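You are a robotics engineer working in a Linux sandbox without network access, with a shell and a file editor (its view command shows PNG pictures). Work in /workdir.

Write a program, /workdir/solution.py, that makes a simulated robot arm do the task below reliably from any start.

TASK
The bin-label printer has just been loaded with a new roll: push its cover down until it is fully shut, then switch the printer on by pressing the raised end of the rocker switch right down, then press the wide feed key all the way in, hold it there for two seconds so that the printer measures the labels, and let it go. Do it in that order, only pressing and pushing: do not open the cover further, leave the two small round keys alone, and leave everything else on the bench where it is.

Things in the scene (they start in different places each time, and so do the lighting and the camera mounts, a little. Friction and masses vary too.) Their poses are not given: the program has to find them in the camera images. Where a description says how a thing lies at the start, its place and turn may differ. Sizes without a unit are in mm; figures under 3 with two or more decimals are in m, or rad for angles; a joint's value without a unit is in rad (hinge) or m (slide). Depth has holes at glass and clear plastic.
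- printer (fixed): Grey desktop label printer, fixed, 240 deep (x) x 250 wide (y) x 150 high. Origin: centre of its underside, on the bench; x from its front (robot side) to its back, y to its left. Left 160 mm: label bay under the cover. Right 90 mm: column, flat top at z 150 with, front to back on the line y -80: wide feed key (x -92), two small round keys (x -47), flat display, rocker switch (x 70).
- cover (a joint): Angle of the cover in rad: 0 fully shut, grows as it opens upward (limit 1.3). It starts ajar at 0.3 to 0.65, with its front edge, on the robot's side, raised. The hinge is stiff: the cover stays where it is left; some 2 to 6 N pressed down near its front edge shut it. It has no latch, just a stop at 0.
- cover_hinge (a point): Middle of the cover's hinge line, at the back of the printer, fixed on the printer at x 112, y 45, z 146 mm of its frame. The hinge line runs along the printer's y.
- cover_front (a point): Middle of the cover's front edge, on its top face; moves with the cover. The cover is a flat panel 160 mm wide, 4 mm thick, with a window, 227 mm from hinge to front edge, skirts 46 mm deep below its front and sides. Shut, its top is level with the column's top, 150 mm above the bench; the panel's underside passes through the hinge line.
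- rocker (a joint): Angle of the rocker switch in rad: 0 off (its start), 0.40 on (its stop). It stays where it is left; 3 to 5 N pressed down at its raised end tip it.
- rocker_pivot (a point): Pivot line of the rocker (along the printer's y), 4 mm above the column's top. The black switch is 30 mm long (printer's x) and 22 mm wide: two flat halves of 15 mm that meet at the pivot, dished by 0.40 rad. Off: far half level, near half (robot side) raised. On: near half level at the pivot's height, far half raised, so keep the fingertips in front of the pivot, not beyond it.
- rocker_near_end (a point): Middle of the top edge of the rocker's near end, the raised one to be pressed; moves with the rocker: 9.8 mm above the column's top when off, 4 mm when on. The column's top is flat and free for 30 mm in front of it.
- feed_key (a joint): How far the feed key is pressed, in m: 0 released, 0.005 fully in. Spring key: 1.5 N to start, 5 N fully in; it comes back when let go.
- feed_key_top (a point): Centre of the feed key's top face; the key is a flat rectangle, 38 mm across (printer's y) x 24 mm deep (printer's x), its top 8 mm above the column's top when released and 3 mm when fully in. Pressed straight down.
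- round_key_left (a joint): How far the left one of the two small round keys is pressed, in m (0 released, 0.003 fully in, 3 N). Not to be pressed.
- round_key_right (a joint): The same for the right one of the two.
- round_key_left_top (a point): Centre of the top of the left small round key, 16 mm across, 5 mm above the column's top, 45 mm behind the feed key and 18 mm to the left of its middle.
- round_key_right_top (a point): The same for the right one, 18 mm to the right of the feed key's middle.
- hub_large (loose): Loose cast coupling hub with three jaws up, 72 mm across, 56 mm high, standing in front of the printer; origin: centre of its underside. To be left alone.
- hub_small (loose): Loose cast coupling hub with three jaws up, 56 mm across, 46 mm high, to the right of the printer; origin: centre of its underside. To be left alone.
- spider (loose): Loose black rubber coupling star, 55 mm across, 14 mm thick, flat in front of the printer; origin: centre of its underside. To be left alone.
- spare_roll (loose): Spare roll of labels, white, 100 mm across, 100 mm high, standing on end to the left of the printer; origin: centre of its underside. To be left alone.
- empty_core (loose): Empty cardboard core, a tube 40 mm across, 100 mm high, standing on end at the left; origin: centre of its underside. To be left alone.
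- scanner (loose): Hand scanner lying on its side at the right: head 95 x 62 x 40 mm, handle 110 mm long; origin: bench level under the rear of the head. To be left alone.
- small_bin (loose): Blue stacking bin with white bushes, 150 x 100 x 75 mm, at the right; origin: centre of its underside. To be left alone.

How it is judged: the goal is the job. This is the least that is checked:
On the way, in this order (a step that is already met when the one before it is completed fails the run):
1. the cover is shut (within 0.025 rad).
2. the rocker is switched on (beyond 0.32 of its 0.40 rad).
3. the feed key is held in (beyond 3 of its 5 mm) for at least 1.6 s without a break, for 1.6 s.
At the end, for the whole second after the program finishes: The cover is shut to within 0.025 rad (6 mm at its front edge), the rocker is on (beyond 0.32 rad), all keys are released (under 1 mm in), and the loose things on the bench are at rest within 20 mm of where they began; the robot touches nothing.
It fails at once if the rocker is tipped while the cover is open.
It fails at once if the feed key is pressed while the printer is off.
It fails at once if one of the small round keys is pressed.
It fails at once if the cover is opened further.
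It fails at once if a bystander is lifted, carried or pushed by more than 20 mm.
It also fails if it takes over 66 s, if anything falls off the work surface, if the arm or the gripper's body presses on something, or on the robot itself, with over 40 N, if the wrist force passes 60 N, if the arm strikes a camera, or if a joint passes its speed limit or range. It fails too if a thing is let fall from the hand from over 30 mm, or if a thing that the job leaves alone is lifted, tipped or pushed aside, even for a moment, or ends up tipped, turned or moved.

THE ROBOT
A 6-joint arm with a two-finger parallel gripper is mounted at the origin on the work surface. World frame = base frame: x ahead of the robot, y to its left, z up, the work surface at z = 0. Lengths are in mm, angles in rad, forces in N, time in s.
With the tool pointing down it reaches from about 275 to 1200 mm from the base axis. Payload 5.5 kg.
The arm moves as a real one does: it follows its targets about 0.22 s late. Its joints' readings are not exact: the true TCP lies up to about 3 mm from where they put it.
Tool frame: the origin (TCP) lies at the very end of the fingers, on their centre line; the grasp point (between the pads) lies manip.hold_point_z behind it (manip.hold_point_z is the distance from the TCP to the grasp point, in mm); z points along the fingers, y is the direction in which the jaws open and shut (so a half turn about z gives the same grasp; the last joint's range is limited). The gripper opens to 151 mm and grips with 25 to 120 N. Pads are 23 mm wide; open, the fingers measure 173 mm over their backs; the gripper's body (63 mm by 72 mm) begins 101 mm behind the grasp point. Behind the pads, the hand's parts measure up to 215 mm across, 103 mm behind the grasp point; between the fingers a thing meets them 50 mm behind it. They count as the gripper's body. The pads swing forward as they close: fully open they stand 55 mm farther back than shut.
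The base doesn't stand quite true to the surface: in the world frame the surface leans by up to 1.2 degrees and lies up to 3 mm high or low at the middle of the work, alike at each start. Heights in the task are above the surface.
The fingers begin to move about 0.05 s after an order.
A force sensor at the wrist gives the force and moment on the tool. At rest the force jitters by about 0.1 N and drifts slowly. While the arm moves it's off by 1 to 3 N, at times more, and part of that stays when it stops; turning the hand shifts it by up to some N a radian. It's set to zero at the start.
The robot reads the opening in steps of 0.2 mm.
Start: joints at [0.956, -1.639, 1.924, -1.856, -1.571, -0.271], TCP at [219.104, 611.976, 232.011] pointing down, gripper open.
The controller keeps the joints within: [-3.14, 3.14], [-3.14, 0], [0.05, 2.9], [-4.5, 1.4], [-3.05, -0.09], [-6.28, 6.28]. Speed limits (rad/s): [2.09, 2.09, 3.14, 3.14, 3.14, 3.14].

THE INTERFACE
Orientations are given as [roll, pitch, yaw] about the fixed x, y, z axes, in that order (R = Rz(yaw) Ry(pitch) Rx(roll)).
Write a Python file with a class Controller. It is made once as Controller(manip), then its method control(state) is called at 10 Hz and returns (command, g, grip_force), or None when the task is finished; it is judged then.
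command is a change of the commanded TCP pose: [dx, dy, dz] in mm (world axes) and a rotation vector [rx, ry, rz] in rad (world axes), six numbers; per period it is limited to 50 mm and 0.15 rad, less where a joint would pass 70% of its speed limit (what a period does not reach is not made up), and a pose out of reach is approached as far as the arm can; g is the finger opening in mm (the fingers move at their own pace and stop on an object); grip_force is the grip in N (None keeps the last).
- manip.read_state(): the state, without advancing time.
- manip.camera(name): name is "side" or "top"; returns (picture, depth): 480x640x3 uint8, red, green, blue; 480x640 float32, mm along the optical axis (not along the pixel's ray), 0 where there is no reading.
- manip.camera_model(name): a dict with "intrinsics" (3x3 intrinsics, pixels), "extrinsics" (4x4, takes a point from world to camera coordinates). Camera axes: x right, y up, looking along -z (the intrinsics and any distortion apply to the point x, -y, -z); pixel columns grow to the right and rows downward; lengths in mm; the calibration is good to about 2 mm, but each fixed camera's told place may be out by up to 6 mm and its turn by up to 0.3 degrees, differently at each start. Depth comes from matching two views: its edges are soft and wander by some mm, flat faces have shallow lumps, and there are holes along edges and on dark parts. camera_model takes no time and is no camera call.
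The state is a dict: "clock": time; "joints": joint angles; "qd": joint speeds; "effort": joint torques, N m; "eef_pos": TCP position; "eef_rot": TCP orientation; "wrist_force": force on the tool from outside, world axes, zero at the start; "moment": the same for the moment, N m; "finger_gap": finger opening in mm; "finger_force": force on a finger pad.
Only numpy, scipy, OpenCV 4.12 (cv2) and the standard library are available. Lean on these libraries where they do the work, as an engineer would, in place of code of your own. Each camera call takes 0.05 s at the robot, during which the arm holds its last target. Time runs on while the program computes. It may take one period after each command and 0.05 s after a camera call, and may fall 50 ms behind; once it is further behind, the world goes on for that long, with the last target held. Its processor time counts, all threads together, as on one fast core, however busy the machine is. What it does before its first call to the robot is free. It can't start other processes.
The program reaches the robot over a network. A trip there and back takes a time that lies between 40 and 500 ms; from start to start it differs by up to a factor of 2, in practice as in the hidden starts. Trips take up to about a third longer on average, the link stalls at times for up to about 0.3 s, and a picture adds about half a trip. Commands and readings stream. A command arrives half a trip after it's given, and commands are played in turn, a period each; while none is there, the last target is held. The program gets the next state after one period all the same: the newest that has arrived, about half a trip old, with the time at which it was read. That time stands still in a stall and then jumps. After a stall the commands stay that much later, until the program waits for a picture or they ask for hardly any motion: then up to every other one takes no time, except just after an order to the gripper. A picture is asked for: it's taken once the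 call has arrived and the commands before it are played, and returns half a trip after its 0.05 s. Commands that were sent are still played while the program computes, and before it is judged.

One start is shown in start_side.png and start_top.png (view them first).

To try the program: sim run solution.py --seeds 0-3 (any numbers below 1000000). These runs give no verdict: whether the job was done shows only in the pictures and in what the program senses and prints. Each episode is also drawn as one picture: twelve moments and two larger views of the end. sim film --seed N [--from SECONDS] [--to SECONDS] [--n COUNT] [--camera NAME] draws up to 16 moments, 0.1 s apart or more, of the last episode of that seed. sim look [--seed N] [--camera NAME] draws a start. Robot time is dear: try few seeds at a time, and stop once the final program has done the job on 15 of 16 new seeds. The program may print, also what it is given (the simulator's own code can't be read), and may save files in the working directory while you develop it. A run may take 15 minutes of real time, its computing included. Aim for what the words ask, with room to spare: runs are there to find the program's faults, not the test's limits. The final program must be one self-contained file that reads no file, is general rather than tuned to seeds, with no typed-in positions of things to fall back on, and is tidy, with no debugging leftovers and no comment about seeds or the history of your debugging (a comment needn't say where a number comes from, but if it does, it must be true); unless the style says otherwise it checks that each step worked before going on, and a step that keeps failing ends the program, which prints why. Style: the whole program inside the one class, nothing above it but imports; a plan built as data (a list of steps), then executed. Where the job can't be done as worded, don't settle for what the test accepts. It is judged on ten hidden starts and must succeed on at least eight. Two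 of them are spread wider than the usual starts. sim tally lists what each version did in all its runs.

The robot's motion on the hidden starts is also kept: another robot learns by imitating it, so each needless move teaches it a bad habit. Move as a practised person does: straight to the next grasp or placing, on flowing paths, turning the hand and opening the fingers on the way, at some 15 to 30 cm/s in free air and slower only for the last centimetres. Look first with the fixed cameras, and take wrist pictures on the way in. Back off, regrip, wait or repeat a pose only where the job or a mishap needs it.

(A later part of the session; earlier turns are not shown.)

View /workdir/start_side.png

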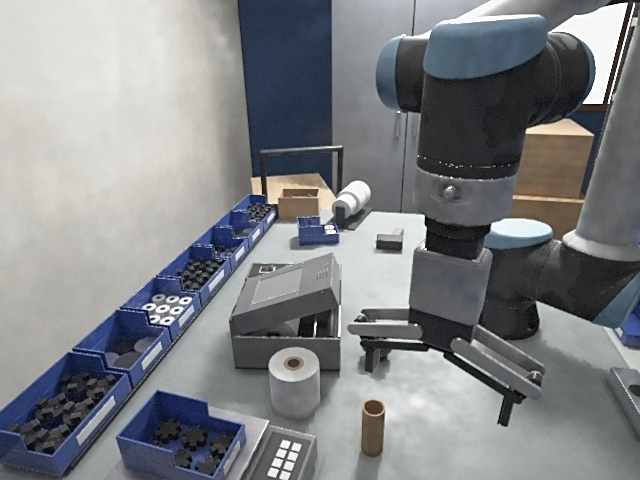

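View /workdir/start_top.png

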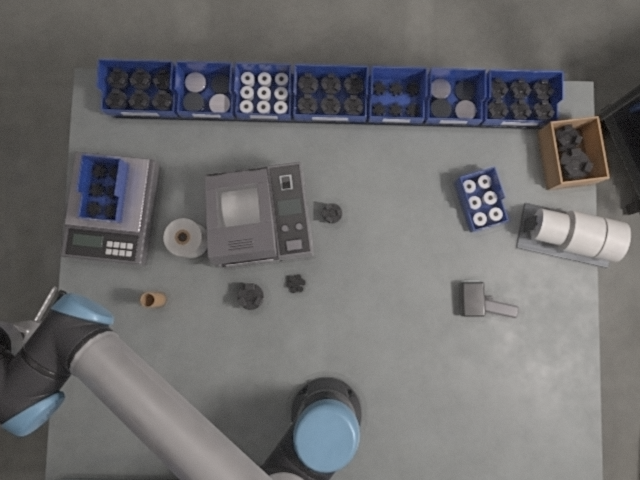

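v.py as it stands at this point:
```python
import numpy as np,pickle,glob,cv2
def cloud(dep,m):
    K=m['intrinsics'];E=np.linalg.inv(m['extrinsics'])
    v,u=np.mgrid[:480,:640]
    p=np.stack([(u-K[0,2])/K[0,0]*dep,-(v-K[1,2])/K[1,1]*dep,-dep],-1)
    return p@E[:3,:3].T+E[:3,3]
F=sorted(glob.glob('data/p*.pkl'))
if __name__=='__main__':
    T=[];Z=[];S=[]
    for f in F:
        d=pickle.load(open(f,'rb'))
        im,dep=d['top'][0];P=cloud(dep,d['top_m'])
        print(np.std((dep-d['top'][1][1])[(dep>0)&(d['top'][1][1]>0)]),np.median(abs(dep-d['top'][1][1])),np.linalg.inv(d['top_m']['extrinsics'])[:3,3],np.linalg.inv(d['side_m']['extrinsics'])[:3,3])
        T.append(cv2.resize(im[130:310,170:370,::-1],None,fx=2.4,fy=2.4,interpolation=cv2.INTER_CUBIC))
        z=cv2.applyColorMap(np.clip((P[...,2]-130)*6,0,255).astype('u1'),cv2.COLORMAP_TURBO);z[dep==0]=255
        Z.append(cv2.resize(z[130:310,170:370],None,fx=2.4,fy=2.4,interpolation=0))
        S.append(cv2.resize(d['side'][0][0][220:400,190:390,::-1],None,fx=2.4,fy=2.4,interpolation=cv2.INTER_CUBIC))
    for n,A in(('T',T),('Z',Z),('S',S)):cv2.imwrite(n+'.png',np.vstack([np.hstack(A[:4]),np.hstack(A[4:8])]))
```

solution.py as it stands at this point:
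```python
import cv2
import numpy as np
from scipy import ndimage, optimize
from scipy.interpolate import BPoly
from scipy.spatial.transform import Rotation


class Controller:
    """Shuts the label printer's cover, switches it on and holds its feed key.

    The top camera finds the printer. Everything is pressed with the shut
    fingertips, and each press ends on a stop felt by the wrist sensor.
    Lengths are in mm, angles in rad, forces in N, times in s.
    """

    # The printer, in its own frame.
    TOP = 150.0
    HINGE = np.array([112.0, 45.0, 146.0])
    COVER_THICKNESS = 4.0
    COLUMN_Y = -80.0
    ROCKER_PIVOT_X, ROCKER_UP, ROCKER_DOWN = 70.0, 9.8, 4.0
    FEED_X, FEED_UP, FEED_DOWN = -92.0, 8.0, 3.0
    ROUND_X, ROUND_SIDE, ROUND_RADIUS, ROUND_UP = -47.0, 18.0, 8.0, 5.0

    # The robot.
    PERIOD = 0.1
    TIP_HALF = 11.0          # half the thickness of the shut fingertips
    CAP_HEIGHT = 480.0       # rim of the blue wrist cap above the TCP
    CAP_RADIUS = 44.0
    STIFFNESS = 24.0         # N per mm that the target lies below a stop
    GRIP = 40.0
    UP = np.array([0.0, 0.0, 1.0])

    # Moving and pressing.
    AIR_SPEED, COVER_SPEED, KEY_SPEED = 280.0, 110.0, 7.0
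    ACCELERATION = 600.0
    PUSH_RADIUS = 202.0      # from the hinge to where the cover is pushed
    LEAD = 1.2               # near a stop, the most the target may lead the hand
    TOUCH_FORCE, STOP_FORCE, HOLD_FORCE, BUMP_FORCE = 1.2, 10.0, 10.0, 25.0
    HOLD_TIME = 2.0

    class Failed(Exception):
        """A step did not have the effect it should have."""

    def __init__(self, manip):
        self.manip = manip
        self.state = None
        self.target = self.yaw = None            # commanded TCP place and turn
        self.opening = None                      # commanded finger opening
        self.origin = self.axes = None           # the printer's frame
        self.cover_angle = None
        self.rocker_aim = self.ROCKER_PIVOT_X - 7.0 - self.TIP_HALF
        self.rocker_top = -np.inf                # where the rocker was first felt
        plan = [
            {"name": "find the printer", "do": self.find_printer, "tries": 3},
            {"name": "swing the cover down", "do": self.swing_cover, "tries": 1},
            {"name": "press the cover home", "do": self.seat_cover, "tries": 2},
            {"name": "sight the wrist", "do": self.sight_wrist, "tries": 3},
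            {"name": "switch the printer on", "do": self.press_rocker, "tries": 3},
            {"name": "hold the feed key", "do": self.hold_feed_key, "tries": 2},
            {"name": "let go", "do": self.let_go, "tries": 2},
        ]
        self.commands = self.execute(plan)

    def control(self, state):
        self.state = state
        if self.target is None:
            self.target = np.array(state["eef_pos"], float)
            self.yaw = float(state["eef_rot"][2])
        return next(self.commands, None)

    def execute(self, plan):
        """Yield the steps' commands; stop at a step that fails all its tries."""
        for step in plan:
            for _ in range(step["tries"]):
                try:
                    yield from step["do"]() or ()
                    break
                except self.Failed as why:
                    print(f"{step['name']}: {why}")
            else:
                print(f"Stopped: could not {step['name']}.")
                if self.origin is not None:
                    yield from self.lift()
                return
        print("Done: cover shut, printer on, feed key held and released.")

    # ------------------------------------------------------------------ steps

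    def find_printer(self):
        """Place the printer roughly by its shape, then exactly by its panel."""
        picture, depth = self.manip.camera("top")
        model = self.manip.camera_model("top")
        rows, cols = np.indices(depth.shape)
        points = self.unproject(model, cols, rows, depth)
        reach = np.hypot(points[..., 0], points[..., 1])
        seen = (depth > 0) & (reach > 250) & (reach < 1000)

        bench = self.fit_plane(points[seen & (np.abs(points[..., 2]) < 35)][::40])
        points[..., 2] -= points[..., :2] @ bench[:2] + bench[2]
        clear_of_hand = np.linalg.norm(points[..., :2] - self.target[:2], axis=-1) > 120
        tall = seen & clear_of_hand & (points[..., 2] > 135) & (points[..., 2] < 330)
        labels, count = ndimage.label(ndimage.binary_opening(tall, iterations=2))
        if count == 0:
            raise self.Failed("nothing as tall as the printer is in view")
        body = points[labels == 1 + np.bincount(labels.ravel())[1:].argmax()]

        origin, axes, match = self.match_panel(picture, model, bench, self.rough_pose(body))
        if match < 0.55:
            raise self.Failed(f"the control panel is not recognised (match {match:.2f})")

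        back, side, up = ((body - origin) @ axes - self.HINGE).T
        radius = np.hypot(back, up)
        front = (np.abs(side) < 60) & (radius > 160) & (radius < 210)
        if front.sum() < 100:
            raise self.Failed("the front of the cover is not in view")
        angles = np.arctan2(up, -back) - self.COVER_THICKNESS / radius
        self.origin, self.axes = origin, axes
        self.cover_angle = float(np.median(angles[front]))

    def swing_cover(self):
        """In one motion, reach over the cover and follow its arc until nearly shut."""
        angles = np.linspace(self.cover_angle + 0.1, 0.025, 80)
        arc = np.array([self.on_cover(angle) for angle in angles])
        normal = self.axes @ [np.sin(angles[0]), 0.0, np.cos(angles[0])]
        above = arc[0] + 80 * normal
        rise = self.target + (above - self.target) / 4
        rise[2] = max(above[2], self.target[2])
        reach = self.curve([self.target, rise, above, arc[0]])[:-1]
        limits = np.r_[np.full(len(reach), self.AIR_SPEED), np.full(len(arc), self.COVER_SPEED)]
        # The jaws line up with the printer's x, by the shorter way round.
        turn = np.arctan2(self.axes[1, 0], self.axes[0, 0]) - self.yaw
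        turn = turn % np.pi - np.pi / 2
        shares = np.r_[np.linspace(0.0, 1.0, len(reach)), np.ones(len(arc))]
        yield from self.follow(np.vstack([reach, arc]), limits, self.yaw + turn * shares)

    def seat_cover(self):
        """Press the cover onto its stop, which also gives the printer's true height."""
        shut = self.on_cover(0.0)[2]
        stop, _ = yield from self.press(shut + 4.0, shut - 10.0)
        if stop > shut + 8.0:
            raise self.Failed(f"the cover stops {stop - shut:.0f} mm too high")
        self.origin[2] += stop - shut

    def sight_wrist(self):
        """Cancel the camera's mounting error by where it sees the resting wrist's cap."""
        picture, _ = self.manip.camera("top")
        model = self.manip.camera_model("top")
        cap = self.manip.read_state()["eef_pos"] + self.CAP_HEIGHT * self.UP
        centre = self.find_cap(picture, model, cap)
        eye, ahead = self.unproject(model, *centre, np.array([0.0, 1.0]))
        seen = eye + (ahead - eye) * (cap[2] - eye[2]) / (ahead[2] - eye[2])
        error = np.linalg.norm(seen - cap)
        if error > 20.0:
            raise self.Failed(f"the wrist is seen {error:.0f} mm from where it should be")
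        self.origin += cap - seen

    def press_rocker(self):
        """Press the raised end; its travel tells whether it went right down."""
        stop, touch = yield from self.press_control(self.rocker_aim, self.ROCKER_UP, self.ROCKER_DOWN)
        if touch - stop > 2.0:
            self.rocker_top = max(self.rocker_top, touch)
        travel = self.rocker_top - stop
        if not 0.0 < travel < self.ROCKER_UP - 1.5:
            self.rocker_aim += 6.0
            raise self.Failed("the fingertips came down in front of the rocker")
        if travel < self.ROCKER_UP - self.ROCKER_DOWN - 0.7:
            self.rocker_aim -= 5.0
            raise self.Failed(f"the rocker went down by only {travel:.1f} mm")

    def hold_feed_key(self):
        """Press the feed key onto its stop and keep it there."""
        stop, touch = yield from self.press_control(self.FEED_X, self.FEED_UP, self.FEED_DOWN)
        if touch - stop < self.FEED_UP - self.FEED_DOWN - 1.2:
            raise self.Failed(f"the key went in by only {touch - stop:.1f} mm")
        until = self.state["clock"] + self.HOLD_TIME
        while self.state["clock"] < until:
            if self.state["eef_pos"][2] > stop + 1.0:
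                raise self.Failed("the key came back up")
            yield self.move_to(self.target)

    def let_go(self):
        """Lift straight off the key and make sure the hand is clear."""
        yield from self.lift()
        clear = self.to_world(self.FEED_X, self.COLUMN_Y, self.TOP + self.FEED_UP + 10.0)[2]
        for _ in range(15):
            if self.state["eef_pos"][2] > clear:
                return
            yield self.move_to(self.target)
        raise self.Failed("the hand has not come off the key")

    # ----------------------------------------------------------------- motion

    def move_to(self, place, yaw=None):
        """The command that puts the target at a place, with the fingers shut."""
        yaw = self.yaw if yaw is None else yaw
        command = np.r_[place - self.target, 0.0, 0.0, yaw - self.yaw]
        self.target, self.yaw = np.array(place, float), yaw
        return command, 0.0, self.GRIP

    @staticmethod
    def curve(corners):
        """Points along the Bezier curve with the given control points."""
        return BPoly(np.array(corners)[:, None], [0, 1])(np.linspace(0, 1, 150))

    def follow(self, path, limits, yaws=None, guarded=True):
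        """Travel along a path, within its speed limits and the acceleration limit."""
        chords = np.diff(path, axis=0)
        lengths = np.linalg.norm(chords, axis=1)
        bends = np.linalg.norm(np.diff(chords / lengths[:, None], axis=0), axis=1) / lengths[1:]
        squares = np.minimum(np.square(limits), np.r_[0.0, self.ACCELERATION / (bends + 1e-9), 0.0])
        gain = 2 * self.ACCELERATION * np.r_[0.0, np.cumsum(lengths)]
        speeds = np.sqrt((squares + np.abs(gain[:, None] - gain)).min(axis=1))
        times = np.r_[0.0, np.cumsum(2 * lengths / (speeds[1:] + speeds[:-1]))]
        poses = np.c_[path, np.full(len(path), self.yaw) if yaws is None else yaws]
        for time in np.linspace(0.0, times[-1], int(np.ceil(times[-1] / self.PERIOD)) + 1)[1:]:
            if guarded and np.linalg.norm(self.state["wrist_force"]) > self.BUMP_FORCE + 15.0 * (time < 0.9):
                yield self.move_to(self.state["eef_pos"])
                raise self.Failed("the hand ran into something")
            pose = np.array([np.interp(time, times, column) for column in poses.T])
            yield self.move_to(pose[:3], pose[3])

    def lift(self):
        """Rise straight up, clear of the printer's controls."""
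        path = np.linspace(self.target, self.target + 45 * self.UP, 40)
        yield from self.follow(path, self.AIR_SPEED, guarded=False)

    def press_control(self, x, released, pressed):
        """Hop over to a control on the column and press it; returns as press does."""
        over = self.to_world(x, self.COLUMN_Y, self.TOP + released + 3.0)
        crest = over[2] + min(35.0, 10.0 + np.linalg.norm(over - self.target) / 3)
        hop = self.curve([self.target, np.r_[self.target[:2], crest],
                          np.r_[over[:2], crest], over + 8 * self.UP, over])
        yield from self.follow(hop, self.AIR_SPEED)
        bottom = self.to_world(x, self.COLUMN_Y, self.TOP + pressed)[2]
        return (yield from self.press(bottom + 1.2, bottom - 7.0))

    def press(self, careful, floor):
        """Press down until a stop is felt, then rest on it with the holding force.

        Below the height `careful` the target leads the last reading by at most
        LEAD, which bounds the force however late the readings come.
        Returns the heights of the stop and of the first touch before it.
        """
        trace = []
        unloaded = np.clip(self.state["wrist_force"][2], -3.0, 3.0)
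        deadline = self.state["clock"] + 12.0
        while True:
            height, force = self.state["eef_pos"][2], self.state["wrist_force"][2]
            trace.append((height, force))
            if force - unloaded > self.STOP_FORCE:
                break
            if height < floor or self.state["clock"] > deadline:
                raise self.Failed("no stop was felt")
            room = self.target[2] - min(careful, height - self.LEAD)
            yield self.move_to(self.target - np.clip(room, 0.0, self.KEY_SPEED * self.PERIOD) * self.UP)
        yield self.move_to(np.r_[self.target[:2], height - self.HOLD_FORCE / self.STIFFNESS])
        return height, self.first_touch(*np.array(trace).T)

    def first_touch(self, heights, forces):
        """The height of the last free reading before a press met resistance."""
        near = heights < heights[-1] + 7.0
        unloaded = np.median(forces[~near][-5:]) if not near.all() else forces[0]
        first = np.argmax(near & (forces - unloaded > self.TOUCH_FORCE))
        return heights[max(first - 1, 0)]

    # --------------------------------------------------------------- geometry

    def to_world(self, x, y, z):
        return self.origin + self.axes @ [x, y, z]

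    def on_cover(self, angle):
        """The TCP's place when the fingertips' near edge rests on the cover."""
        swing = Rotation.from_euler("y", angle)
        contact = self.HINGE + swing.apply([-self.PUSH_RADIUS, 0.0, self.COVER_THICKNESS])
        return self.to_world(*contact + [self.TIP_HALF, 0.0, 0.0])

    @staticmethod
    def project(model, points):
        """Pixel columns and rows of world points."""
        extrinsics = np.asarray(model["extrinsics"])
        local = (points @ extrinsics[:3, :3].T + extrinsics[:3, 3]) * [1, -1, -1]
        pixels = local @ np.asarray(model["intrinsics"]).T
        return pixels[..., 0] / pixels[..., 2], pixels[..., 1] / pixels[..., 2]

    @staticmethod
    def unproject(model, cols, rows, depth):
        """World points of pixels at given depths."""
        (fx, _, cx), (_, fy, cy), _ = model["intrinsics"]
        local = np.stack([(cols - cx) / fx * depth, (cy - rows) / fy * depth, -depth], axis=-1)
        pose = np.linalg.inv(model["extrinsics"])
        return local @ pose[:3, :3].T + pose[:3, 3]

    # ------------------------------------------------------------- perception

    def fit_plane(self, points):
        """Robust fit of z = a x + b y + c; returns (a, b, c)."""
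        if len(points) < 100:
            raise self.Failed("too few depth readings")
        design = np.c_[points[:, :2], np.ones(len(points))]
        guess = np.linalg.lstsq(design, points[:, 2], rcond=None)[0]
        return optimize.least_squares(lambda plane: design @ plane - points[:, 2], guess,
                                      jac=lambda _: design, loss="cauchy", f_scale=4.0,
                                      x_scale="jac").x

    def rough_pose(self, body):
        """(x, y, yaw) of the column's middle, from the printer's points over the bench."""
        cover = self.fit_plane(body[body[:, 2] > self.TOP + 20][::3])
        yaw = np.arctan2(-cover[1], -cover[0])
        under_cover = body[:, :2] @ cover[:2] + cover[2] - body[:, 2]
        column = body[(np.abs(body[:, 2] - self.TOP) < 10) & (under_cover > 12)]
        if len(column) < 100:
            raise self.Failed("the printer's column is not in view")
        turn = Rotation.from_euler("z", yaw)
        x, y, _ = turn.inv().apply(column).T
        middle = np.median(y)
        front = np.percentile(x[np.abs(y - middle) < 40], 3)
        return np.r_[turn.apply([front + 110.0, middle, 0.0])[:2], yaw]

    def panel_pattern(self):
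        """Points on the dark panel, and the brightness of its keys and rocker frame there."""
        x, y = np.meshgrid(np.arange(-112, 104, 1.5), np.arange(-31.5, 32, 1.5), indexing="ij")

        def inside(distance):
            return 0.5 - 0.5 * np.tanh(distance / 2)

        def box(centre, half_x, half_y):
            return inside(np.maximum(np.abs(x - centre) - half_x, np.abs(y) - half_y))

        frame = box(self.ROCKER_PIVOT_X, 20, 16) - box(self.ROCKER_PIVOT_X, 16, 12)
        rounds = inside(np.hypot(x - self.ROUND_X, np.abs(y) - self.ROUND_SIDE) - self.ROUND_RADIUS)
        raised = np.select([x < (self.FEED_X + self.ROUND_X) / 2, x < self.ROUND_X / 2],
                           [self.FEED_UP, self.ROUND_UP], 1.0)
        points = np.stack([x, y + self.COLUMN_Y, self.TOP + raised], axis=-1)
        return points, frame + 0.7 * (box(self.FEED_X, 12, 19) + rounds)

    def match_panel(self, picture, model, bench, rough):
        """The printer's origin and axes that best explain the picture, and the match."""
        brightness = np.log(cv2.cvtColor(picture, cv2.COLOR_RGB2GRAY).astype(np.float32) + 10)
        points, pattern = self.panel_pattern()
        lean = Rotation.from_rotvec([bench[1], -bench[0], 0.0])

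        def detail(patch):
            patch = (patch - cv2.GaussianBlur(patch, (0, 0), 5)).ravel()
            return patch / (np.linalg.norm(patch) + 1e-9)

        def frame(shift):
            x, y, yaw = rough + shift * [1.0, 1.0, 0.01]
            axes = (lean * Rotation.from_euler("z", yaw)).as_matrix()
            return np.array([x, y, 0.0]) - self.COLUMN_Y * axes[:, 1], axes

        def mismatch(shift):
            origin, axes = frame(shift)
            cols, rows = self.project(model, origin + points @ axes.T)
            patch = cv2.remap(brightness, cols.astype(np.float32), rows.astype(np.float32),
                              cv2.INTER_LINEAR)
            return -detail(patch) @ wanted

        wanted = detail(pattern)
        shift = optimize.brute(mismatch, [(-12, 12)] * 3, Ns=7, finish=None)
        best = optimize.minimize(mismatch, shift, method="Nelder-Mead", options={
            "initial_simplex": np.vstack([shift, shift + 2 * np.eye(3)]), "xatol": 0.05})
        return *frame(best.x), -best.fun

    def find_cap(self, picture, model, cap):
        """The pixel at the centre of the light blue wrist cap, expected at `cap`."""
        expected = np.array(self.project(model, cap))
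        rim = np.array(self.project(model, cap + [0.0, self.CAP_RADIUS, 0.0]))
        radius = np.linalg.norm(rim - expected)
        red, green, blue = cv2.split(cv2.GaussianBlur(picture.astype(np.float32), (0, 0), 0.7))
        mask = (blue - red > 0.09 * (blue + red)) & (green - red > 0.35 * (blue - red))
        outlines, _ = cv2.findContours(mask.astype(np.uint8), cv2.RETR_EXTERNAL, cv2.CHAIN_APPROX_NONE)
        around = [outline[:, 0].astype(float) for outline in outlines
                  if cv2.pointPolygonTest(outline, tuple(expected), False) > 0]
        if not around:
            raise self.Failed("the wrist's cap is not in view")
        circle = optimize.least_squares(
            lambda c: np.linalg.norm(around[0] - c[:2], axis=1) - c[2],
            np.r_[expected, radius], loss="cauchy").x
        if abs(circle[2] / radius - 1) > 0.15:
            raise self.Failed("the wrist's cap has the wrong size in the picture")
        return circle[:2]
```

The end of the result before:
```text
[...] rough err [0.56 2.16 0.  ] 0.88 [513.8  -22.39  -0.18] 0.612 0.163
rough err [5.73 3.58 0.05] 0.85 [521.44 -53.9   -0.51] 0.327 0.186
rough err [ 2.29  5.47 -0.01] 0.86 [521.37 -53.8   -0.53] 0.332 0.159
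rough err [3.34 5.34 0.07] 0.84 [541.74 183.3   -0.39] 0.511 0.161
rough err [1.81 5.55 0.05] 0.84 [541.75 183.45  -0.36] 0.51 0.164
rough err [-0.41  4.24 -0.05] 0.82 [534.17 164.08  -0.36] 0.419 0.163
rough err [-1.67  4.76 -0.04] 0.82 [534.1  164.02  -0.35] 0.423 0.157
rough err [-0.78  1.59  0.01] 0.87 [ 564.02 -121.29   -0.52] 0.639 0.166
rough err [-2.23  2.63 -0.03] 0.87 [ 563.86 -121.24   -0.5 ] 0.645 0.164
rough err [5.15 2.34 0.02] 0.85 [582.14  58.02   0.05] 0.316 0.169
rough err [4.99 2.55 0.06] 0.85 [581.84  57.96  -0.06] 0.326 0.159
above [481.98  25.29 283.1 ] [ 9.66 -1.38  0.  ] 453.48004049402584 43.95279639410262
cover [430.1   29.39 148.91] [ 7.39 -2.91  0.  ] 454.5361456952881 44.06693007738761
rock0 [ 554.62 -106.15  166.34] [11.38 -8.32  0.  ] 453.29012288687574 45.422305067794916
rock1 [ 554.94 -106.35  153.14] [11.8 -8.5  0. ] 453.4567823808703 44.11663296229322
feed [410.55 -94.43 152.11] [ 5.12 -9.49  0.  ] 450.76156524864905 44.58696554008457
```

```bash
cd /workdir; python3 - <<'E'
s=open('solution.py').read()
s=s.replace("CAP_HEIGHT = 480.0","CAP_HEIGHT = 445.0")
s=s.replace("""            if guarded and np.linalg.norm(self.state["wrist_force"]) > self.BUMP_FORCE + 15.0 * (time < 0.9):
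""","""            under_way = np.linalg.norm(self.state["eef_pos"] - path[0]) > 5.0
            if under_way and np.linalg.norm(self.state["wrist_force"]) > self.BUMP_FORCE:
""").replace(", guarded=True","").replace(", guarded=False","").replace("        self.opening = None                      # commanded finger opening\n","")
open('solution.py','w').write(s)
E
cat > logwrap.py <<'E'

import pickle
Base=Controller
class Controller(Base):
    def __init__(s,m):
        s.log=[];s.rec={};s.tag=''
        super().__init__(m)
    def control(s,st):
        r=super().control(st);s.log.append((s.tag,st,s.target.copy()))
        if r is None: pickle.dump((s.log,s.rec,s.origin,s.axes),open('data/%s_%d_%d.pkl'%(NAME,*s.origin[:2]),'wb'))
        return r
    def find_printer(s):
        super().find_printer();print('origin',s.origin.round(1),'yaw %.2f cover %.2f'%(np.arctan2(s.axes[1,0],s.axes[0,0]),s.cover_angle))
    def press(s,a,b):
        s.tag='press';t=s.state['clock'];n=len(s.log);r=yield from super().press(a,b);s.tag=''
        print('press stop-careful %.2f travel %.2f  t %.1f..%.1f'%(r[0]-a,r[1]-r[0],t,s.state['clock']));return r
    def sight_wrist(s):
        o=s.origin.copy();super().sight_wrist();print('shift',(s.origin-o).round(1));s.rec['shift']=s.origin-o
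E
cat > touch.py <<'E'
Base2=Controller
class Controller(Base2):
    def snap(s,k):
        s.rec[k]=(s.manip.camera('top')[0],s.manip.camera_model('top'),s.manip.read_state())
    def press_rocker(s):
        s.snap('cover')
        q=s.to_world(34,-80,157)
        yield from s.follow(s.curve([s.target,s.target+40*s.UP,q+40*s.UP,q]),250)
        for _ in range(7):yield s.move_to(s.target)
        s.snap('front');f0=s.state['wrist_force'].copy();s.tag='touch'
        for _ in range(70):
            if (s.state['wrist_force']-f0)@s.axes[:,0]<-1.2:break
            yield s.move_to(s.target+.3*s.axes[:,0])
        x=((s.state['eef_pos']-s.origin)@s.axes)[0];s.rec['x']=x;print('TOUCH x %.2f'%x);s.tag=''
        yield s.move_to(s.target-3*s.axes[:,0])
        yield from super().press_rocker()
    def let_go(s):
        s.snap('feed');yield from super().let_go()
E
(cat solution.py; echo "NAME='t'"; cat logwrap.py touch.py) > exp.py; sim run exp.py --seeds 1-7
```

```text
seed 1: ran (22.12 s, 0.17 s of it while the program computed)
  peaks (forces smoothed over 0.04 s; joint_speed as a share of its limit): {'wrist_N': 21.72, 'joint_speed': 0.42}
  printed:
    origin [ 4.742e+02  3.091e+02 -3.000e-01] yaw 0.78 cover 0.42
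    press stop-careful -6.09 travel 0.14  t 3.1..6.6
    shift [12.6 -2.2  0. ]
    TOUCH x 39.55
    press stop-careful -1.90 travel 6.00  t 12.1..14.6
    press stop-careful -0.94 travel 5.30  t 15.7..17.9
    Done: cover shut, printer on, feed key held and released.
seed 2: ran (22.96 s, 0.17 s of it while the program computed)
  peaks (forces smoothed over 0.04 s; joint_speed as a share of its limit): {'wrist_N': 22.5, 'joint_speed': 0.25}
  printed:
    origin [ 5.646e+02  1.024e+02 -5.000e-01] yaw 0.20 cover 0.50
    press stop-careful -4.37 travel 0.26  t 4.0..6.9
    shift [ 2.5 -0.2 -0. ]
    TOUCH x 39.05
    press stop-careful -2.33 travel 6.20  t 12.2..15.1
    press stop-careful -1.19 travel 6.90  t 16.2..18.7
    Done: cover shut, printer on, feed key held and released.
seed 3: ran (23.07 s, 0.18 s of it while the program computed)
  peaks (forces smoothed over 0.04 s; joint_speed as a share of its limit): {'wrist_N': 22.67, 'joint_speed': 0.3}
  printed:
    origin [ 5.214e+02 -5.390e+01 -5.000e-01] yaw -0.25 cover 0.33
    press stop-careful -3.51 travel 0.25  t 4.0..6.8
    shift [6.5 0.7 0. ]
    TOUCH x 38.77
    press stop-careful -2.31 travel 6.22  t 12.3..15.1
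    press stop-careful -1.32 travel 5.25  t 16.2..18.7
    Done: cover shut, printer on, feed key held and released.
seed 4: ran (22.92 s, 0.17 s of it while the program computed)
  peaks (forces smoothed over 0.04 s; joint_speed as a share of its limit): {'wrist_N': 21.64, 'joint_speed': 0.26}
  printed:
    origin [ 5.417e+02  1.833e+02 -4.000e-01] yaw 0.27 cover 0.51
    press stop-careful -5.05 travel 0.28  t 3.8..7.1
    shift [9.4 1.5 0. ]
    TOUCH x 39.84
    press stop-careful -2.08 travel 6.31  t 12.8..15.4
    press stop-careful -0.96 travel 5.21  t 16.5..18.7
    Done: cover shut, printer on, feed key held and released.
seed 5: ran (24.22 s, 0.15 s of it while the program computed)
  peaks (forces smoothed over 0.04 s; joint_speed as a share of its limit): {'wrist_N': 23.32, 'joint_speed': 0.25}
  printed:
    origin [5.821e+02 5.800e+01 1.000e-01] yaw -0.63 cover 0.32
    press stop-careful -5.25 travel 0.15  t 3.8..7.9
    shift [9.5 2.3 0. ]
    TOUCH x 40.60
    press stop-careful -1.15 travel 6.54  t 14.0..16.5
    press stop-careful -0.42 travel 6.11  t 17.6..19.8
    Done: cover shut, printer on, feed key held and released.
seed 6: ran (25.05 s, 0.18 s of it while the program computed)
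  peaks (forces smoothed over 0.04 s; joint_speed as a share of its limit): {'wrist_N': 23.96, 'joint_speed': 0.28}
  printed:
    origin [ 5.640e+02 -1.213e+02 -5.000e-01] yaw -0.15 cover 0.64
    press stop-careful -2.97 travel 0.30  t 5.0..8.1
    shift [ 9.5 -3.4  0. ]
    TOUCH x 38.97
    press stop-careful -2.80 travel 7.37  t 13.8..17.0
    press stop-careful -1.40 travel 5.56  t 18.1..20.8
    Done: cover shut, printer on, feed key held and released.
seed 7: ran (22.19 s, 0.17 s of it while the program computed)
  peaks (forces smoothed over 0.04 s; joint_speed as a share of its limit): {'wrist_N': 24.7, 'joint_speed': 0.25}
  printed:
    origin [ 5.342e+02  1.641e+02 -4.000e-01] yaw -0.02 cover 0.42
    press stop-careful -4.76 travel 0.16  t 3.6..7.1
    shift [9.1 4.6 0. ]
    TOUCH x 35.81
    press stop-careful -2.38 travel 6.42  t 11.4..14.5
    press stop-careful -0.77 travel 5.59  t 15.6..17.9
    Done: cover shut, printer on, feed key held and released.
seed 1 drawn, picture: /workdir/pics/film_16_1.png
seed 2 drawn, picture: /workdir/pics/film_16_2.png
seed 3 drawn, picture: /workdir/pics/film_16_3.png
seed 4 drawn, picture: /workdir/pics/film_16_4.png
seed 5 drawn, picture: /workdir/pics/film_16_5.png
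seed 6 drawn, picture: /workdir/pics/film_16_6.png
seed 7 drawn, picture: /workdir/pics/film_16_7.png
7 run
```

```bash
cd /workdir; cat > e.py <<'E'
from v import *
from solution import Controller
np.set_printoptions(precision=2,suppress=True,linewidth=160)
c=Controller(None)
for f in sorted(glob.glob('data/t_*.pkl')):
    log,rec,o,ax=pickle.load(open(f,'rb'))
    print(f,rec['x'].round(1),rec['shift'])
    for k in('cover','front','feed'):
        im,m,st=rec[k];cap=st['eef_pos']+[0,0,445]
        u=c.find_cap(im,m,cap);e,a=c.unproject(m,*u,np.array([0,1.]));seen=e+(a-e)*(cap[2]-e[2])/(a[2]-e[2])
        print('  ',k,st['eef_pos'],(cap-seen)[:2],st['joints'][0].round(2),st['eef_rot'])
    T=[(((s['eef_pos']-o)@ax),s['wrist_force']@ax,s['moment']@ax) for t,s,p in log if t=='touch']
    for r in T[-5:]:print('      ',*r)
E
python3 e.py
```

```text
data/t_486_306.pkl 39.6 [12.57 -2.23  0.  ]
   cover [386.38 285.39 147.42] [12.51 -2.21] 0.27 [3.14 0.   2.36]
   front [566.8  274.45 154.98] [14.12 -3.2 ] 0.17 [3.14 0.   2.36]
   feed [477.82 185.48 151.08] [13.4  -4.49] 0.02 [3.14 0.   2.36]
       [ 38.18 -80.   157.01] [0.54 0.35 0.09] [0.01 0.   0.  ]
       [ 38.48 -80.   157.01] [0.57 0.08 0.06] [-0.01 -0.02  0.  ]
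       [ 38.8 -80.  157. ] [0.58 0.18 0.12] [-0.   -0.02  0.  ]
       [ 39.11 -80.   157.01] [0.58 0.21 0.03] [-0.01 -0.02 -0.01]
       [ 39.39 -80.01 157.  ] [0.03 0.13 0.02] [ 0.    0.17 -0.02]
data/t_527_-53.pkl 38.8 [6.52 0.73 0.  ]
   cover [455.49  10.08 149.21] [6.46 0.81] -0.37 [3.14 0.   1.33]
   front [ 540.71 -137.81  157.71] [ 4.96 -0.86] -0.57 [-3.14 -0.    1.33]
   feed [ 418.68 -107.24  152.8 ] [ 3.28 -0.8 ] -0.67 [3.14 0.   1.33]
       [ 37.48 -80.01 157.  ] [-0.04 -0.07 -0.18] [ 0.01 -0.    0.01]
       [ 37.76 -80.   157.  ] [-0.11 -0.01 -0.21] [ 0.01 -0.01  0.  ]
       [ 38.09 -80.01 157.  ] [-0.11 -0.06 -0.31] [ 0.01 -0.01  0.  ]
       [ 38.36 -80.   157.  ] [-0.2  -0.12 -0.29] [ 0.02 -0.01  0.01]
       [ 38.61 -80.   157.  ] [-0.57  0.01 -0.12] [0.   0.16 0.01]
data/t_543_168.pkl 35.8 [9.07 4.6  0.  ]
   cover [454.87 211.3  147.92] [9.17 4.59] 0.08 [ 3.14 -0.    1.55]
   front [574.14  88.8  156.59] [6.43 1.22] -0.15 [-3.14 -0.    1.55]
   feed [448.39  91.11 151.76] [7.89 1.92] -0.19 [3.14 0.   1.55]
       [ 34.54 -79.99 157.  ] [-0.36  0.17 -0.06] [ 0.01  0.   -0.01]
       [ 34.78 -80.   157.  ] [-0.15  0.19  0.07] [ 0.01 -0.    0.01]
       [ 35.08 -80.01 156.99] [-0.2   0.05  0.07] [ 0.   -0.01  0.  ]
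       [ 35.38 -80.01 157.01] [-0.24  0.1   0.05] [ 0.02 -0.01 -0.01]
       [ 35.62 -80.   156.98] [-0.88  0.1   0.05] [ 0.01  0.29 -0.01]
data/t_551_184.pkl 39.8 [9.39 1.53 0.  ]
   cover [453.07 205.94 147.97] [9.34 1.47] 0.07 [3.14 0.   1.84]
   front [604.38 117.44 156.14] [10.05 -1.41] -0.09 [ 3.14 -0.    1.84]
   feed [483.22  83.57 151.75] [ 9.31 -2.15] -0.19 [3.14 0.   1.84]
       [ 38.46 -80.   157.  ] [ 0.19  0.08 -0.04] [ 0.   -0.03  0.  ]
       [ 38.76 -80.   157.01] [ 0.06  0.02 -0.11] [ 0.01 -0.03 -0.01]
       [ 39.03 -80.   157.  ] [ 0.38 -0.05 -0.04] [ 0.02 -0.02  0.01]
       [ 39.36 -80.   157.01] [ 0.29 -0.18 -0.05] [ 0.01 -0.02 -0.01]
       [ 39.65 -79.99 156.99] [ 0.12 -0.1   0.18] [0.02 0.01 0.  ]
data/t_567_102.pkl 39.0 [ 2.49 -0.22 -0.  ]
   cover [477.6  131.38 148.46] [ 2.42 -0.18] -0.09 [3.14 0.   1.77]
   front [615.21  31.25 156.85] [-0.32 -0.84] -0.24 [-3.14 -0.    1.77]
   feed [491.96   6.1  152.14] [ 1.41 -1.04] -0.35 [3.14 0.   1.77]
       [ 37.69 -80.   157.01] [-0.05 -0.15  0.09] [ 0.02 -0.01 -0.02]
       [ 37.99 -80.   157.02] [-0.08 -0.14  0.04] [ 0.01 -0.01  0.  ]
       [ 38.31 -80.   157.01] [-0.   -0.08  0.12] [ 0.02 -0.01 -0.  ]
       [ 38.59 -80.   157.01] [-0.02  0.08  0.12] [-0.   -0.01  0.01]
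       [ 38.85 -80.   157.  ] [-0.71 -0.01  0.25] [ 0.    0.25 -0.  ]
data/t_573_-124.pkl 39.0 [ 9.46 -3.35  0.  ]
   cover [491.58 -64.02 149.47] [ 9.36 -3.29] -0.49 [3.14 0.   1.42]
   front [ 593.9  -207.52  158.35] [ 7.28 -5.22] -0.62 [-3.14 -0.    1.42]
   feed [ 469.44 -189.06  152.95] [ 6.51 -5.27] -0.73 [3.14 0.   1.42]
       [ 37.66 -79.99 156.99] [-0.36 -0.08  0.19] [ 0.01 -0.02 -0.01]
       [ 37.87 -79.99 156.99] [-0.2  -0.04  0.21] [ 0.01 -0.01 -0.02]
       [ 38.22 -79.99 156.99] [-0.3  -0.08  0.22] [ 0.02 -0.01 -0.02]
       [ 38.54 -80.   156.99] [-0.11 -0.21  0.02] [ 0.03 -0.   -0.01]
       [ 38.79 -80.   156.97] [-1.2  -0.05  0.05] [-0.01  0.36 -0.01]
data/t_591_60.pkl 40.6 [9.54 2.26 0.  ]
   cover [544.31 141.45 148.3 ] [9.42 2.35] -0.06 [ 3.14 -0.    0.94]
   front [570.98 -23.78 155.99] [ 8.25 -2.42] -0.35 [ 3.14 -0.    0.94]
   feed [469.46  50.41 151.94] [ 9.04 -0.56] -0.27 [ 3.14 -0.    0.94]
       [ 39.19 -80.01 157.  ] [ 0.11 -0.07  0.22] [ 0.01 -0.01 -0.  ]
       [ 39.49 -80.   157.  ] [-0.03  0.07 -0.01] [0.01 0.   0.01]
       [ 39.77 -80.01 156.99] [ 0.11 -0.07  0.02] [ 0.03 -0.   -0.01]
       [ 40.07 -79.99 156.99] [0.09 0.09 0.13] [ 0.02 -0.01  0.01]
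       [ 40.37 -80.   157.01] [-0.01  0.04 -0.12] [ 0.01 -0.    0.01]
```

```bash
cd /workdir; cat > f.py <<'E'
from v import *
from solution import Controller
from scipy.optimize import least_squares
from scipy.spatial.transform import Rotation as Ro
np.set_printoptions(precision=2,suppress=True,linewidth=160)
c=Controller(None);D=[]
for f in sorted(glob.glob('data/t_*.pkl')):
    log,rec,o,ax=pickle.load(open(f,'rb'));ob=[]
    for k in('cover','front','feed'):
        im,m,st=rec[k];ob.append((c.find_cap(im,m,st['eef_pos']+[0,0,445]),st['eef_pos'],st['joints'][0]))
    o0=o-rec['shift'];rock=o0+ax@[56,-80,151]
    D.append((m,ob,np.array(c.project(m,rock)),rock[2],o+ax@[rec['x'],-80,157],ax[:,0]))
def bp(m,u,z,d):
    e,a=c.unproject(m,*u,np.array([0,1.]));r=Ro.from_rotvec(d[3:]).apply(a-e);e=e+d[:3];return e+r*(z-e[2])/r[2]
def res(p,touch):
    H,a,b,edge=p[:4];R=[];T=[]
    for i,(m,ob,ur,zr,tp,ex) in enumerate(D):
        d=p[4+6*i:10+6*i];R+=list(d[:3]/3.5)+list(d[3:]/.003)
        for u,t,q in ob:
            cap=t+[a*np.cos(q)-b*np.sin(q),a*np.sin(q)+b*np.cos(q),H]
            R+=list((bp(m,u,cap[2],d)-cap)[:2]/.3)
        T.append(((bp(m,ur,zr,d)-tp)@ex-edge))
    return np.r_[R,np.array(T)*touch]
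for touch in(1e-3,1):
    r=least_squares(res,np.r_[445,0,0,11,np.zeros(6*len(D))],args=(touch,),x_scale='jac')
    print(r.x[:4],np.sqrt(np.diag(np.linalg.inv(r.jac.T@r.jac)))[:4],r.cost,res(r.x,1)[-len(D):]);print(r.x[4:].reshape(-1,6)*[1,1,1,57.3,57.3,57.3])
E
python3 f.py
python3 - <<'E'
import pickle,cv2,numpy as np
log,pics,info=pickle.load(open('/workdir/data/e513.pkl','rb'))
im=pics['cover']['side'][0][0]
cv2.imwrite('/workdir/T.png',cv2.resize(im[60:280,290:440,::-1],None,fx=5,fy=5,interpolation=cv2.INTER_CUBIC))
E
```

View /workdir/T.png

```text
[445.21 -10.84   1.3    5.98] [  1.73   0.74   0.68 377.97] 40.472727360233435 [ 2.23 -0.8   0.89 -0.19 -1.56  0.26 -0.83]
[[  0.25  -2.6    4.08  -0.11  -0.09   0.  ]
 [ -2.62   3.91   0.7    0.16   0.05  -0.17]
 [ -0.14   3.14  -4.73   0.2    0.14  -0.36]
 [ -1.45   0.17   4.94   0.04   0.04  -0.06]
 [ -2.21   2.14 -10.24   0.08   0.25  -0.07]
 [  0.11   1.78   0.48   0.1   -0.02  -0.3 ]
 [ -1.38   1.61   4.76   0.11   0.05  -0.07]]
[444.95 -10.75   1.15   5.96] [1.72 0.73 0.64 0.93] 42.70580267243635 [ 1.02 -0.37  0.44 -0.1  -0.76  0.11 -0.34]
[[  1.9   -1.08   4.82  -0.21   0.    -0.  ]
 [ -3.44   4.01   0.37   0.15  -0.    -0.18]
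 [  0.9    3.03  -4.67   0.2    0.2   -0.37]
 [ -1.62   0.03   4.7    0.04   0.03  -0.06]
 [ -3.83   1.69 -10.9    0.1    0.15  -0.07]
 [  0.37   1.63   0.38   0.1   -0.    -0.3 ]
 [ -1.98   1.96   4.52   0.08   0.02  -0.08]]
```

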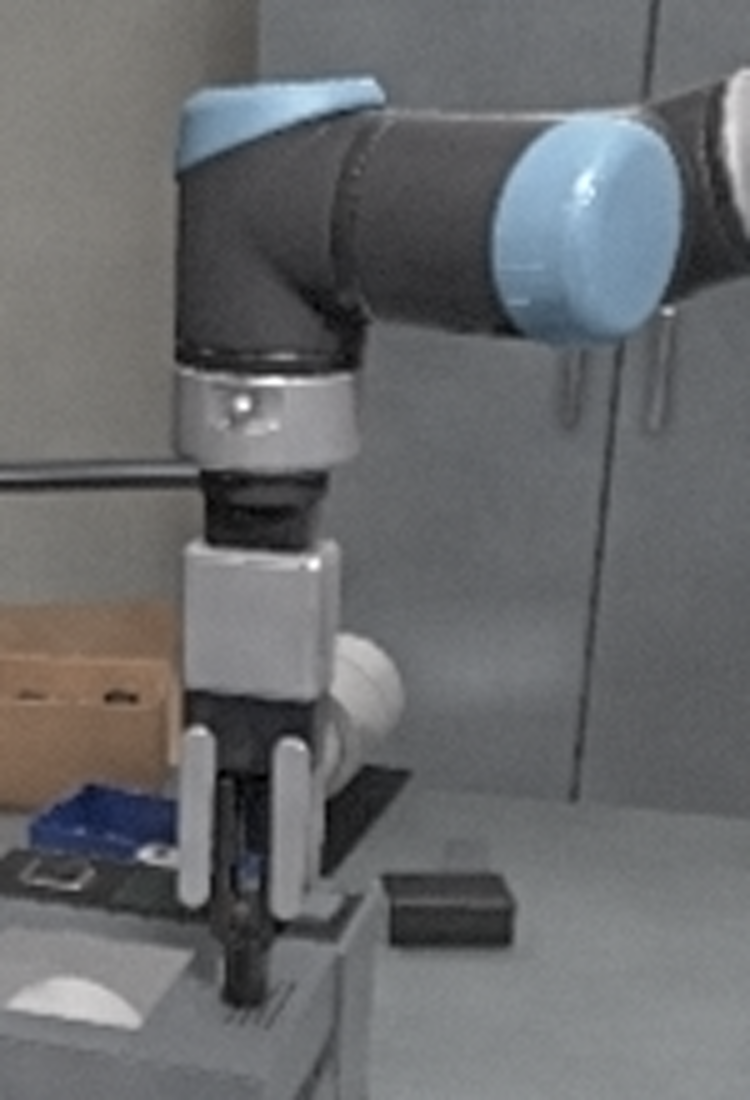

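```bash
cd /workdir; python3 - <<'E'
s=open('solution.py').read()
def rp(a,b):
    global s
    assert a in s,a
    s=s.replace(a,b)
rp("TIP_HALF = 11.0 ","TIP_HALF = 8.5  ")
rp("    CAP_RADIUS = 44.0\n","    CAP_SETBACK = 7.5        # its centre from the tool's axis, back along the arm\n    CAP_RADIUS = 44.0\n")
rp("""        cap = self.manip.read_state()["eef_pos"] + self.CAP_HEIGHT * self.UP
""","""        state = self.manip.read_state()
        arm = Rotation.from_euler("z", state["joints"][0])
        cap = state["eef_pos"] + arm.apply([-self.CAP_SETBACK, 0.0, self.CAP_HEIGHT])
""")
rp("self.ROCKER_DOWN - 0.7","self.ROCKER_DOWN - 0.4")
rp("self.FEED_DOWN - 1.2","self.FEED_DOWN - 1.0")
rp("+ 0.1, 0.025, 80","+ 0.1, 0.02, 80")
rp("shut + 4.0","shut + 3.5")
rp("self.rocker_aim = self.ROCKER_PIVOT_X - 7.0 - self.TIP_HALF\n","# The fingertips' far edge goes to the middle of the rocker's near half.\n        self.rocker_aim = self.ROCKER_PIVOT_X - 7.0 - self.TIP_HALF\n")
open('solution.py','w').write(s)
E
cat > g.py <<'E'
from v import *
from solution import Controller
from scipy.spatial.transform import Rotation as Ro
import itertools
for f in sorted(glob.glob('data/t_*.pkl')):
    log,rec,o,ax=pickle.load(open(f,'rb'));q=rec['cover'][2]['joints'][0]
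    print(round(rec['x']+7.5*(np.array([np.cos(q),np.sin(q),0])@ax[:,0])+8.5,1),end=' ')
print()
R=[]
for x,y,yaw,a in itertools.product((430,620),(-250,100,400),(-1,-.5,0,.5,1),(.3,.5,.7)):
    c=Controller(None);c.origin=np.array([x,y,0.]);c.axes=Ro.from_euler('z',yaw).as_matrix();c.cover_angle=a
    c.target=np.array([219.,612,232]);c.yaw=1.227;c.state={'eef_pos':c.target,'wrist_force':np.zeros(3)}
    P=[];C=[]
    for cmd in c.swing_cover():P.append(c.target);C.append(cmd[0])
    P=np.array(P);C=np.array(C);e=np.linalg.norm(P-c.on_cover(a+.1),axis=1).argmin()
    L=Ro.from_euler('y',-a).apply((P[:e]-c.origin)@c.axes-c.HINGE)
    d=np.linalg.norm(np.maximum(abs(L-[-113.5,0,-21])-[113.5,80,25],0),axis=1)
    far=np.linalg.norm(P[:e]-P[e],axis=1)>40
    R.append((d[far].min(),x,y,yaw,a,len(P),np.linalg.norm(C[:,:3],axis=1).max(),abs(C[:,5]).max(),P[:,2].max()))
R=np.array(R);np.set_printoptions(precision=2,suppress=True);print(R[R[:,0].argsort()][:8]);print(R.max(0))
E
python3 g.py
cat > inj.py <<'E'
Base2=Controller
class Controller(Base2):
    def sight_wrist(s):
        super().sight_wrist();e=11 if s.origin[1]>140 else -10;s.rocker_aim+=e;print('INJECTED',e)
E
(cat solution.py; echo "NAME='i'"; cat logwrap.py inj.py) > exp.py; sim run exp.py --seeds 3-4
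```

```text
54.6 54.7 51.8 55.7 54.7 54.5 55.4 
[[  23.03  620.   -250.     -1.      0.7    55.     27.59    0.03  329.88]
 [  24.44  430.   -250.     -1.      0.7    52.     27.83    0.03  329.87]
 [  25.89  620.   -250.     -0.5     0.7    54.     27.69    0.01  329.89]
 [  27.33  620.    100.     -1.      0.7    45.     27.5     0.03  329.82]
 [  28.36  620.    100.     -0.5     0.7    44.     27.62    0.01  329.87]
 [  28.65  430.   -250.     -0.5     0.7    51.     27.95    0.01  329.89]
 [  29.19  430.    100.     -1.      0.7    41.     27.67    0.04  329.83]
 [  31.78  620.    400.     -0.5     0.7    38.     27.63    0.01  329.77]]
[ 71.41 620.   400.     1.     0.7   55.    28.     0.12 329.89]
seed 3: ran (25.57 s, 0.19 s of it while the program computed)
  peaks (forces smoothed over 0.04 s; joint_speed as a share of its limit): {'wrist_N': 26.45, 'joint_speed': 0.3}
  printed:
    origin [ 5.214e+02 -5.390e+01 -5.000e-01] yaw -0.25 cover 0.33
    press stop-careful -3.03 travel 0.19  t 4.0..6.6
    shift [-0.4  3.4  0. ]
    INJECTED -10
    press stop-careful -6.21 travel 4.52  t 8.1..12.9
    switch the printer on: the rocker went down by only 4.5 mm
    press stop-careful -6.18 travel 0.25  t 13.6..18.2
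    switch the printer on: the rocker went down by only 4.5 mm
    press stop-careful -6.16 travel 0.23  t 18.9..23.5
    switch the printer on: the rocker went down by only 4.5 mm
    Stopped: could not switch the printer on.
seed 4: ran (18.25 s, 0.18 s of it while the program computed)
  peaks (forces smoothed over 0.04 s; joint_speed as a share of its limit): {'wrist_N': 21.16, 'joint_speed': 0.27}
  printed:
    origin [ 5.417e+02  1.833e+02 -4.000e-01] yaw 0.27 cover 0.51
    press stop-careful -4.55 travel 0.25  t 3.8..6.9
    shift [2.1 0.9 0. ]
    INJECTED 11
    press stop-careful -1.48 travel 5.78  t 8.4..10.8
    press stop-careful -0.94 travel 5.30  t 12.0..14.2
    Done: cover shut, printer on, feed key held and released.
seed 3 drawn, picture: /workdir/pics/film_18_3.png
seed 4 drawn, picture: /workdir/pics/film_18_4.png
2 run
```

```bash
cd /workdir; cat > h.py <<'E'
import pickle,glob,numpy as np,sys
np.set_printoptions(precision=2,suppress=True,linewidth=160)
for f in sorted(glob.glob('data/i_*.pkl')):
    log,rec,o,ax=pickle.load(open(f,'rb'));print(f)
    for t,s,p in log:
        if 7.6<s['clock']<(13 if '-5' in f or '521' in f else 11.4):print(t,round(s['clock'],2),(s['eef_pos']-o)@ax,s['wrist_force']@ax)
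E
python3 h.py
```

```text
data/i_521_-50.pkl
 7.68 [-50.27  13.18 178.84] [-1.53  0.08 -0.09]
 7.78 [-36.17  -0.21 182.79] [-0.81 -0.86  0.08]
 7.88 [-18.52 -17.15 185.2 ] [-0.18 -0.81  1.28]
 7.97 [ -0.51 -34.68 185.19] [-0.42 -0.22  0.35]
press 8.07 [ 14.4  -49.4  183.02] [ 0.99 -0.5   0.4 ]
press 8.18 [ 29.16 -64.21 177.76] [ 0.69 -1.54  0.05]
press 8.28 [ 37.05 -72.29 172.07] [ 0.33 -0.61  0.02]
press 8.38 [ 41.12 -76.56 167.37] [ 0.18 -0.83  0.14]
press 8.48 [ 43.01 -78.52 164.5 ] [ 0.2  -0.24 -0.32]
press 8.58 [ 43.86 -79.37 162.8 ] [ 0.18  0.   -0.24]
press 8.68 [ 44.22 -79.73 161.69] [-0.01  0.02 -0.1 ]
press 8.76 [ 44.35 -79.85 161.02] [-0.17  0.12 -0.21]
press 8.88 [ 44.44 -79.94 160.11] [-0.18 -0.18 -0.19]
press 8.97 [ 44.45 -79.97 159.36] [ 0.23 -0.03 -0.09]
press 9.07 [ 44.48 -79.97 158.66] [ 0.    0.22 -0.16]
press 9.18 [ 44.47 -79.97 157.95] [-0.01 -0.1  -0.01]
press 9.27 [ 44.47 -79.96 157.31] [-0.25 -0.1  -0.1 ]
press 9.38 [ 44.47 -79.96 156.5 ] [-0.26 -0.16 -0.25]
press 9.48 [ 44.45 -79.96 155.88] [-0.12 -0.24 -0.01]
press 9.57 [ 44.45 -79.96 155.52] [ 0.   -0.12 -0.02]
press 9.68 [ 44.44 -79.96 155.33] [-0.08 -0.07 -0.11]
press 9.78 [ 44.46 -79.96 155.24] [-0.06 -0.1  -0.  ]
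press 9.88 [ 44.46 -79.95 154.98] [ 0.04 -0.13  0.09]
press 9.97 [ 44.45 -79.95 154.72] [ 0.03 -0.21 -0.2 ]
press 10.08 [ 44.44 -79.95 154.39] [-0.09  0.01 -0.22]
press 10.18 [ 44.45 -79.95 154.2 ] [-0.06 -0.02 -0.03]
press 10.28 [ 44.45 -79.94 154.01] [ 0.08 -0.15 -0.13]
press 10.38 [ 44.45 -79.94 153.75] [-0.15 -0.1  -0.11]
press 10.47 [ 44.44 -79.95 153.51] [-0.44 -0.21  0.14]
press 10.58 [ 44.46 -79.95 153.29] [-0.81  0.07  1.62]
press 10.68 [ 44.52 -79.98 153.16] [-1.62  0.22  3.  ]
press 10.78 [ 44.52 -79.97 152.97] [-1.87  0.23  2.92]
press 10.88 [ 44.5  -79.97 152.71] [-1.88  0.16  3.06]
press 10.98 [ 44.47 -79.96 152.47] [-1.91  0.16  3.06]
press 11.07 [ 44.47 -79.96 152.29] [-2.03  0.19  2.91]
press 11.18 [ 44.46 -79.96 152.08] [-2.    0.35  3.04]
press 11.27 [ 44.45 -79.96 151.9 ] [-2.21  0.05  2.88]
press 11.38 [ 44.43 -79.95 151.63] [-2.18  0.19  2.92]
press 11.47 [ 44.42 -79.96 151.42] [-2.33  0.13  2.76]
press 11.58 [ 44.42 -79.95 151.19] [-2.39  0.1   2.86]
press 11.68 [ 44.43 -79.96 151.02] [-2.27 -0.04  2.81]
press 11.78 [ 44.41 -79.96 150.77] [-2.38 -0.08  2.7 ]
press 11.88 [ 44.42 -79.96 150.57] [-2.14  0.06  2.75]
press 11.98 [ 44.42 -79.96 150.32] [-1.99  0.22  2.59]
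press 12.08 [ 44.41 -79.96 150.12] [-2.1   0.08  2.69]
press 12.18 [ 44.42 -79.95 149.9 ] [-2.04 -0.01  2.73]
press 12.28 [ 44.43 -79.94 149.68] [-1.88  0.03  2.77]
press 12.38 [ 44.41 -79.95 149.46] [-2.    0.    2.64]
press 12.48 [ 44.42 -79.95 149.24] [-1.96 -0.03  2.47]
press 12.58 [ 44.43 -79.96 149.05] [-3.17  0.39  5.06]
press 12.68 [ 44.47 -79.97 149.02] [-5.37  1.04  9.33]
press 12.78 [ 44.53 -79.97 148.99] [-8.01  1.64 14.04]
 12.88 [ 44.55 -79.98 148.95] [-10.37   2.32  18.13]
 12.97 [ 44.59 -79.98 148.92] [-12.52   2.86  21.92]
data/i_543_184.pkl
 7.63 [-78.4   40.36 160.59] [-0.66  1.18 -0.13]
 7.74 [-69.49  33.13 168.48] [-0.48  0.24  0.42]
 7.84 [-56.91  22.84 175.25] [-0.58  0.39  0.27]
 7.94 [-40.46   9.36 180.76] [0.07 1.55 0.13]
 8.04 [-21.79  -6.08 184.37] [-0.02  0.07  0.71]
 8.14 [ -2.09 -22.5  185.87] [-0.24 -1.03  0.89]
 8.23 [ 15.66 -37.37 185.35] [ 1.23 -0.81  0.97]
 8.33 [ 32.99 -52.03 182.77] [ 1.1   0.26 -0.03]
press 8.44 [ 47.74 -64.62 178.01] [ 0.35 -0.53  0.15]
press 8.53 [ 56.11 -71.86 172.98] [-0.12 -0.77 -0.46]
press 8.63 [ 61.2  -76.31 168.18] [ 0.35 -0.78 -0.6 ]
press 8.73 [ 63.59 -78.4  164.93] [ 0.52 -0.29 -0.34]
press 8.82 [ 64.61 -79.26 163.22] [ 0.33 -0.21 -0.16]
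press 8.94 [ 65.17 -79.73 161.83] [ 0.4  -0.13 -0.15]
press 9.04 [ 65.35 -79.89 160.94] [ 0.04 -0.13  0.21]
press 9.14 [ 65.44 -79.94 160.17] [ 0.34 -0.35  0.36]
press 9.23 [ 65.47 -79.97 159.5 ] [ 0.38 -0.23  0.27]
press 9.34 [ 65.51 -79.99 158.78] [-0.89  0.22  4.39]
press 9.44 [ 65.5  -80.   158.21] [-3.1   0.57  5.15]
press 9.54 [ 65.32 -79.99 157.44] [-4.83  0.31  5.51]
press 9.62 [ 65.24 -79.99 156.8 ] [-3.97 -0.03  4.73]
press 9.73 [ 65.28 -79.99 156.09] [-3.92 -0.12  4.32]
press 9.83 [ 65.28 -79.99 155.65] [-3.4  -0.18  3.87]
press 9.94 [ 65.29 -79.99 155.4 ] [-3.36 -0.09  3.82]
press 10.03 [ 65.29 -79.99 155.22] [-3.76 -0.07  3.8 ]
press 10.13 [ 65.27 -79.99 154.91] [-3.24 -0.12  3.64]
press 10.24 [ 65.3  -79.99 154.6 ] [-3.14  0.14  3.61]
press 10.34 [ 65.31 -79.98 154.35] [-3.33 -0.14  3.58]
press 10.43 [ 65.3 -80.  154.1] [-3.63 -0.02  3.65]
press 10.54 [ 65.37 -80.   153.89] [-4.28  0.44  6.8 ]
press 10.63 [ 65.46 -80.01 153.82] [-5.52  0.92  9.36]
press 10.74 [ 65.55 -80.03 153.72] [-6.85  1.43 12.47]
 10.83 [ 65.61 -80.05 153.65] [-7.76  1.81 14.86]
 10.94 [ 65.64 -80.05 153.61] [-8.95  2.25 16.69]
 11.04 [ 65.62 -80.03 153.72] [-6.01  1.49 11.  ]
 11.13 [ 65.3  -79.96 154.21] [ 0.3   0.06 -0.35]
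 11.23 [ 64.11 -79.96 157.03] [ 0.73 -0.05 -0.37]
 11.34 [ 59.44 -80.05 162.96] [ 0.66  0.11 -0.52]
```

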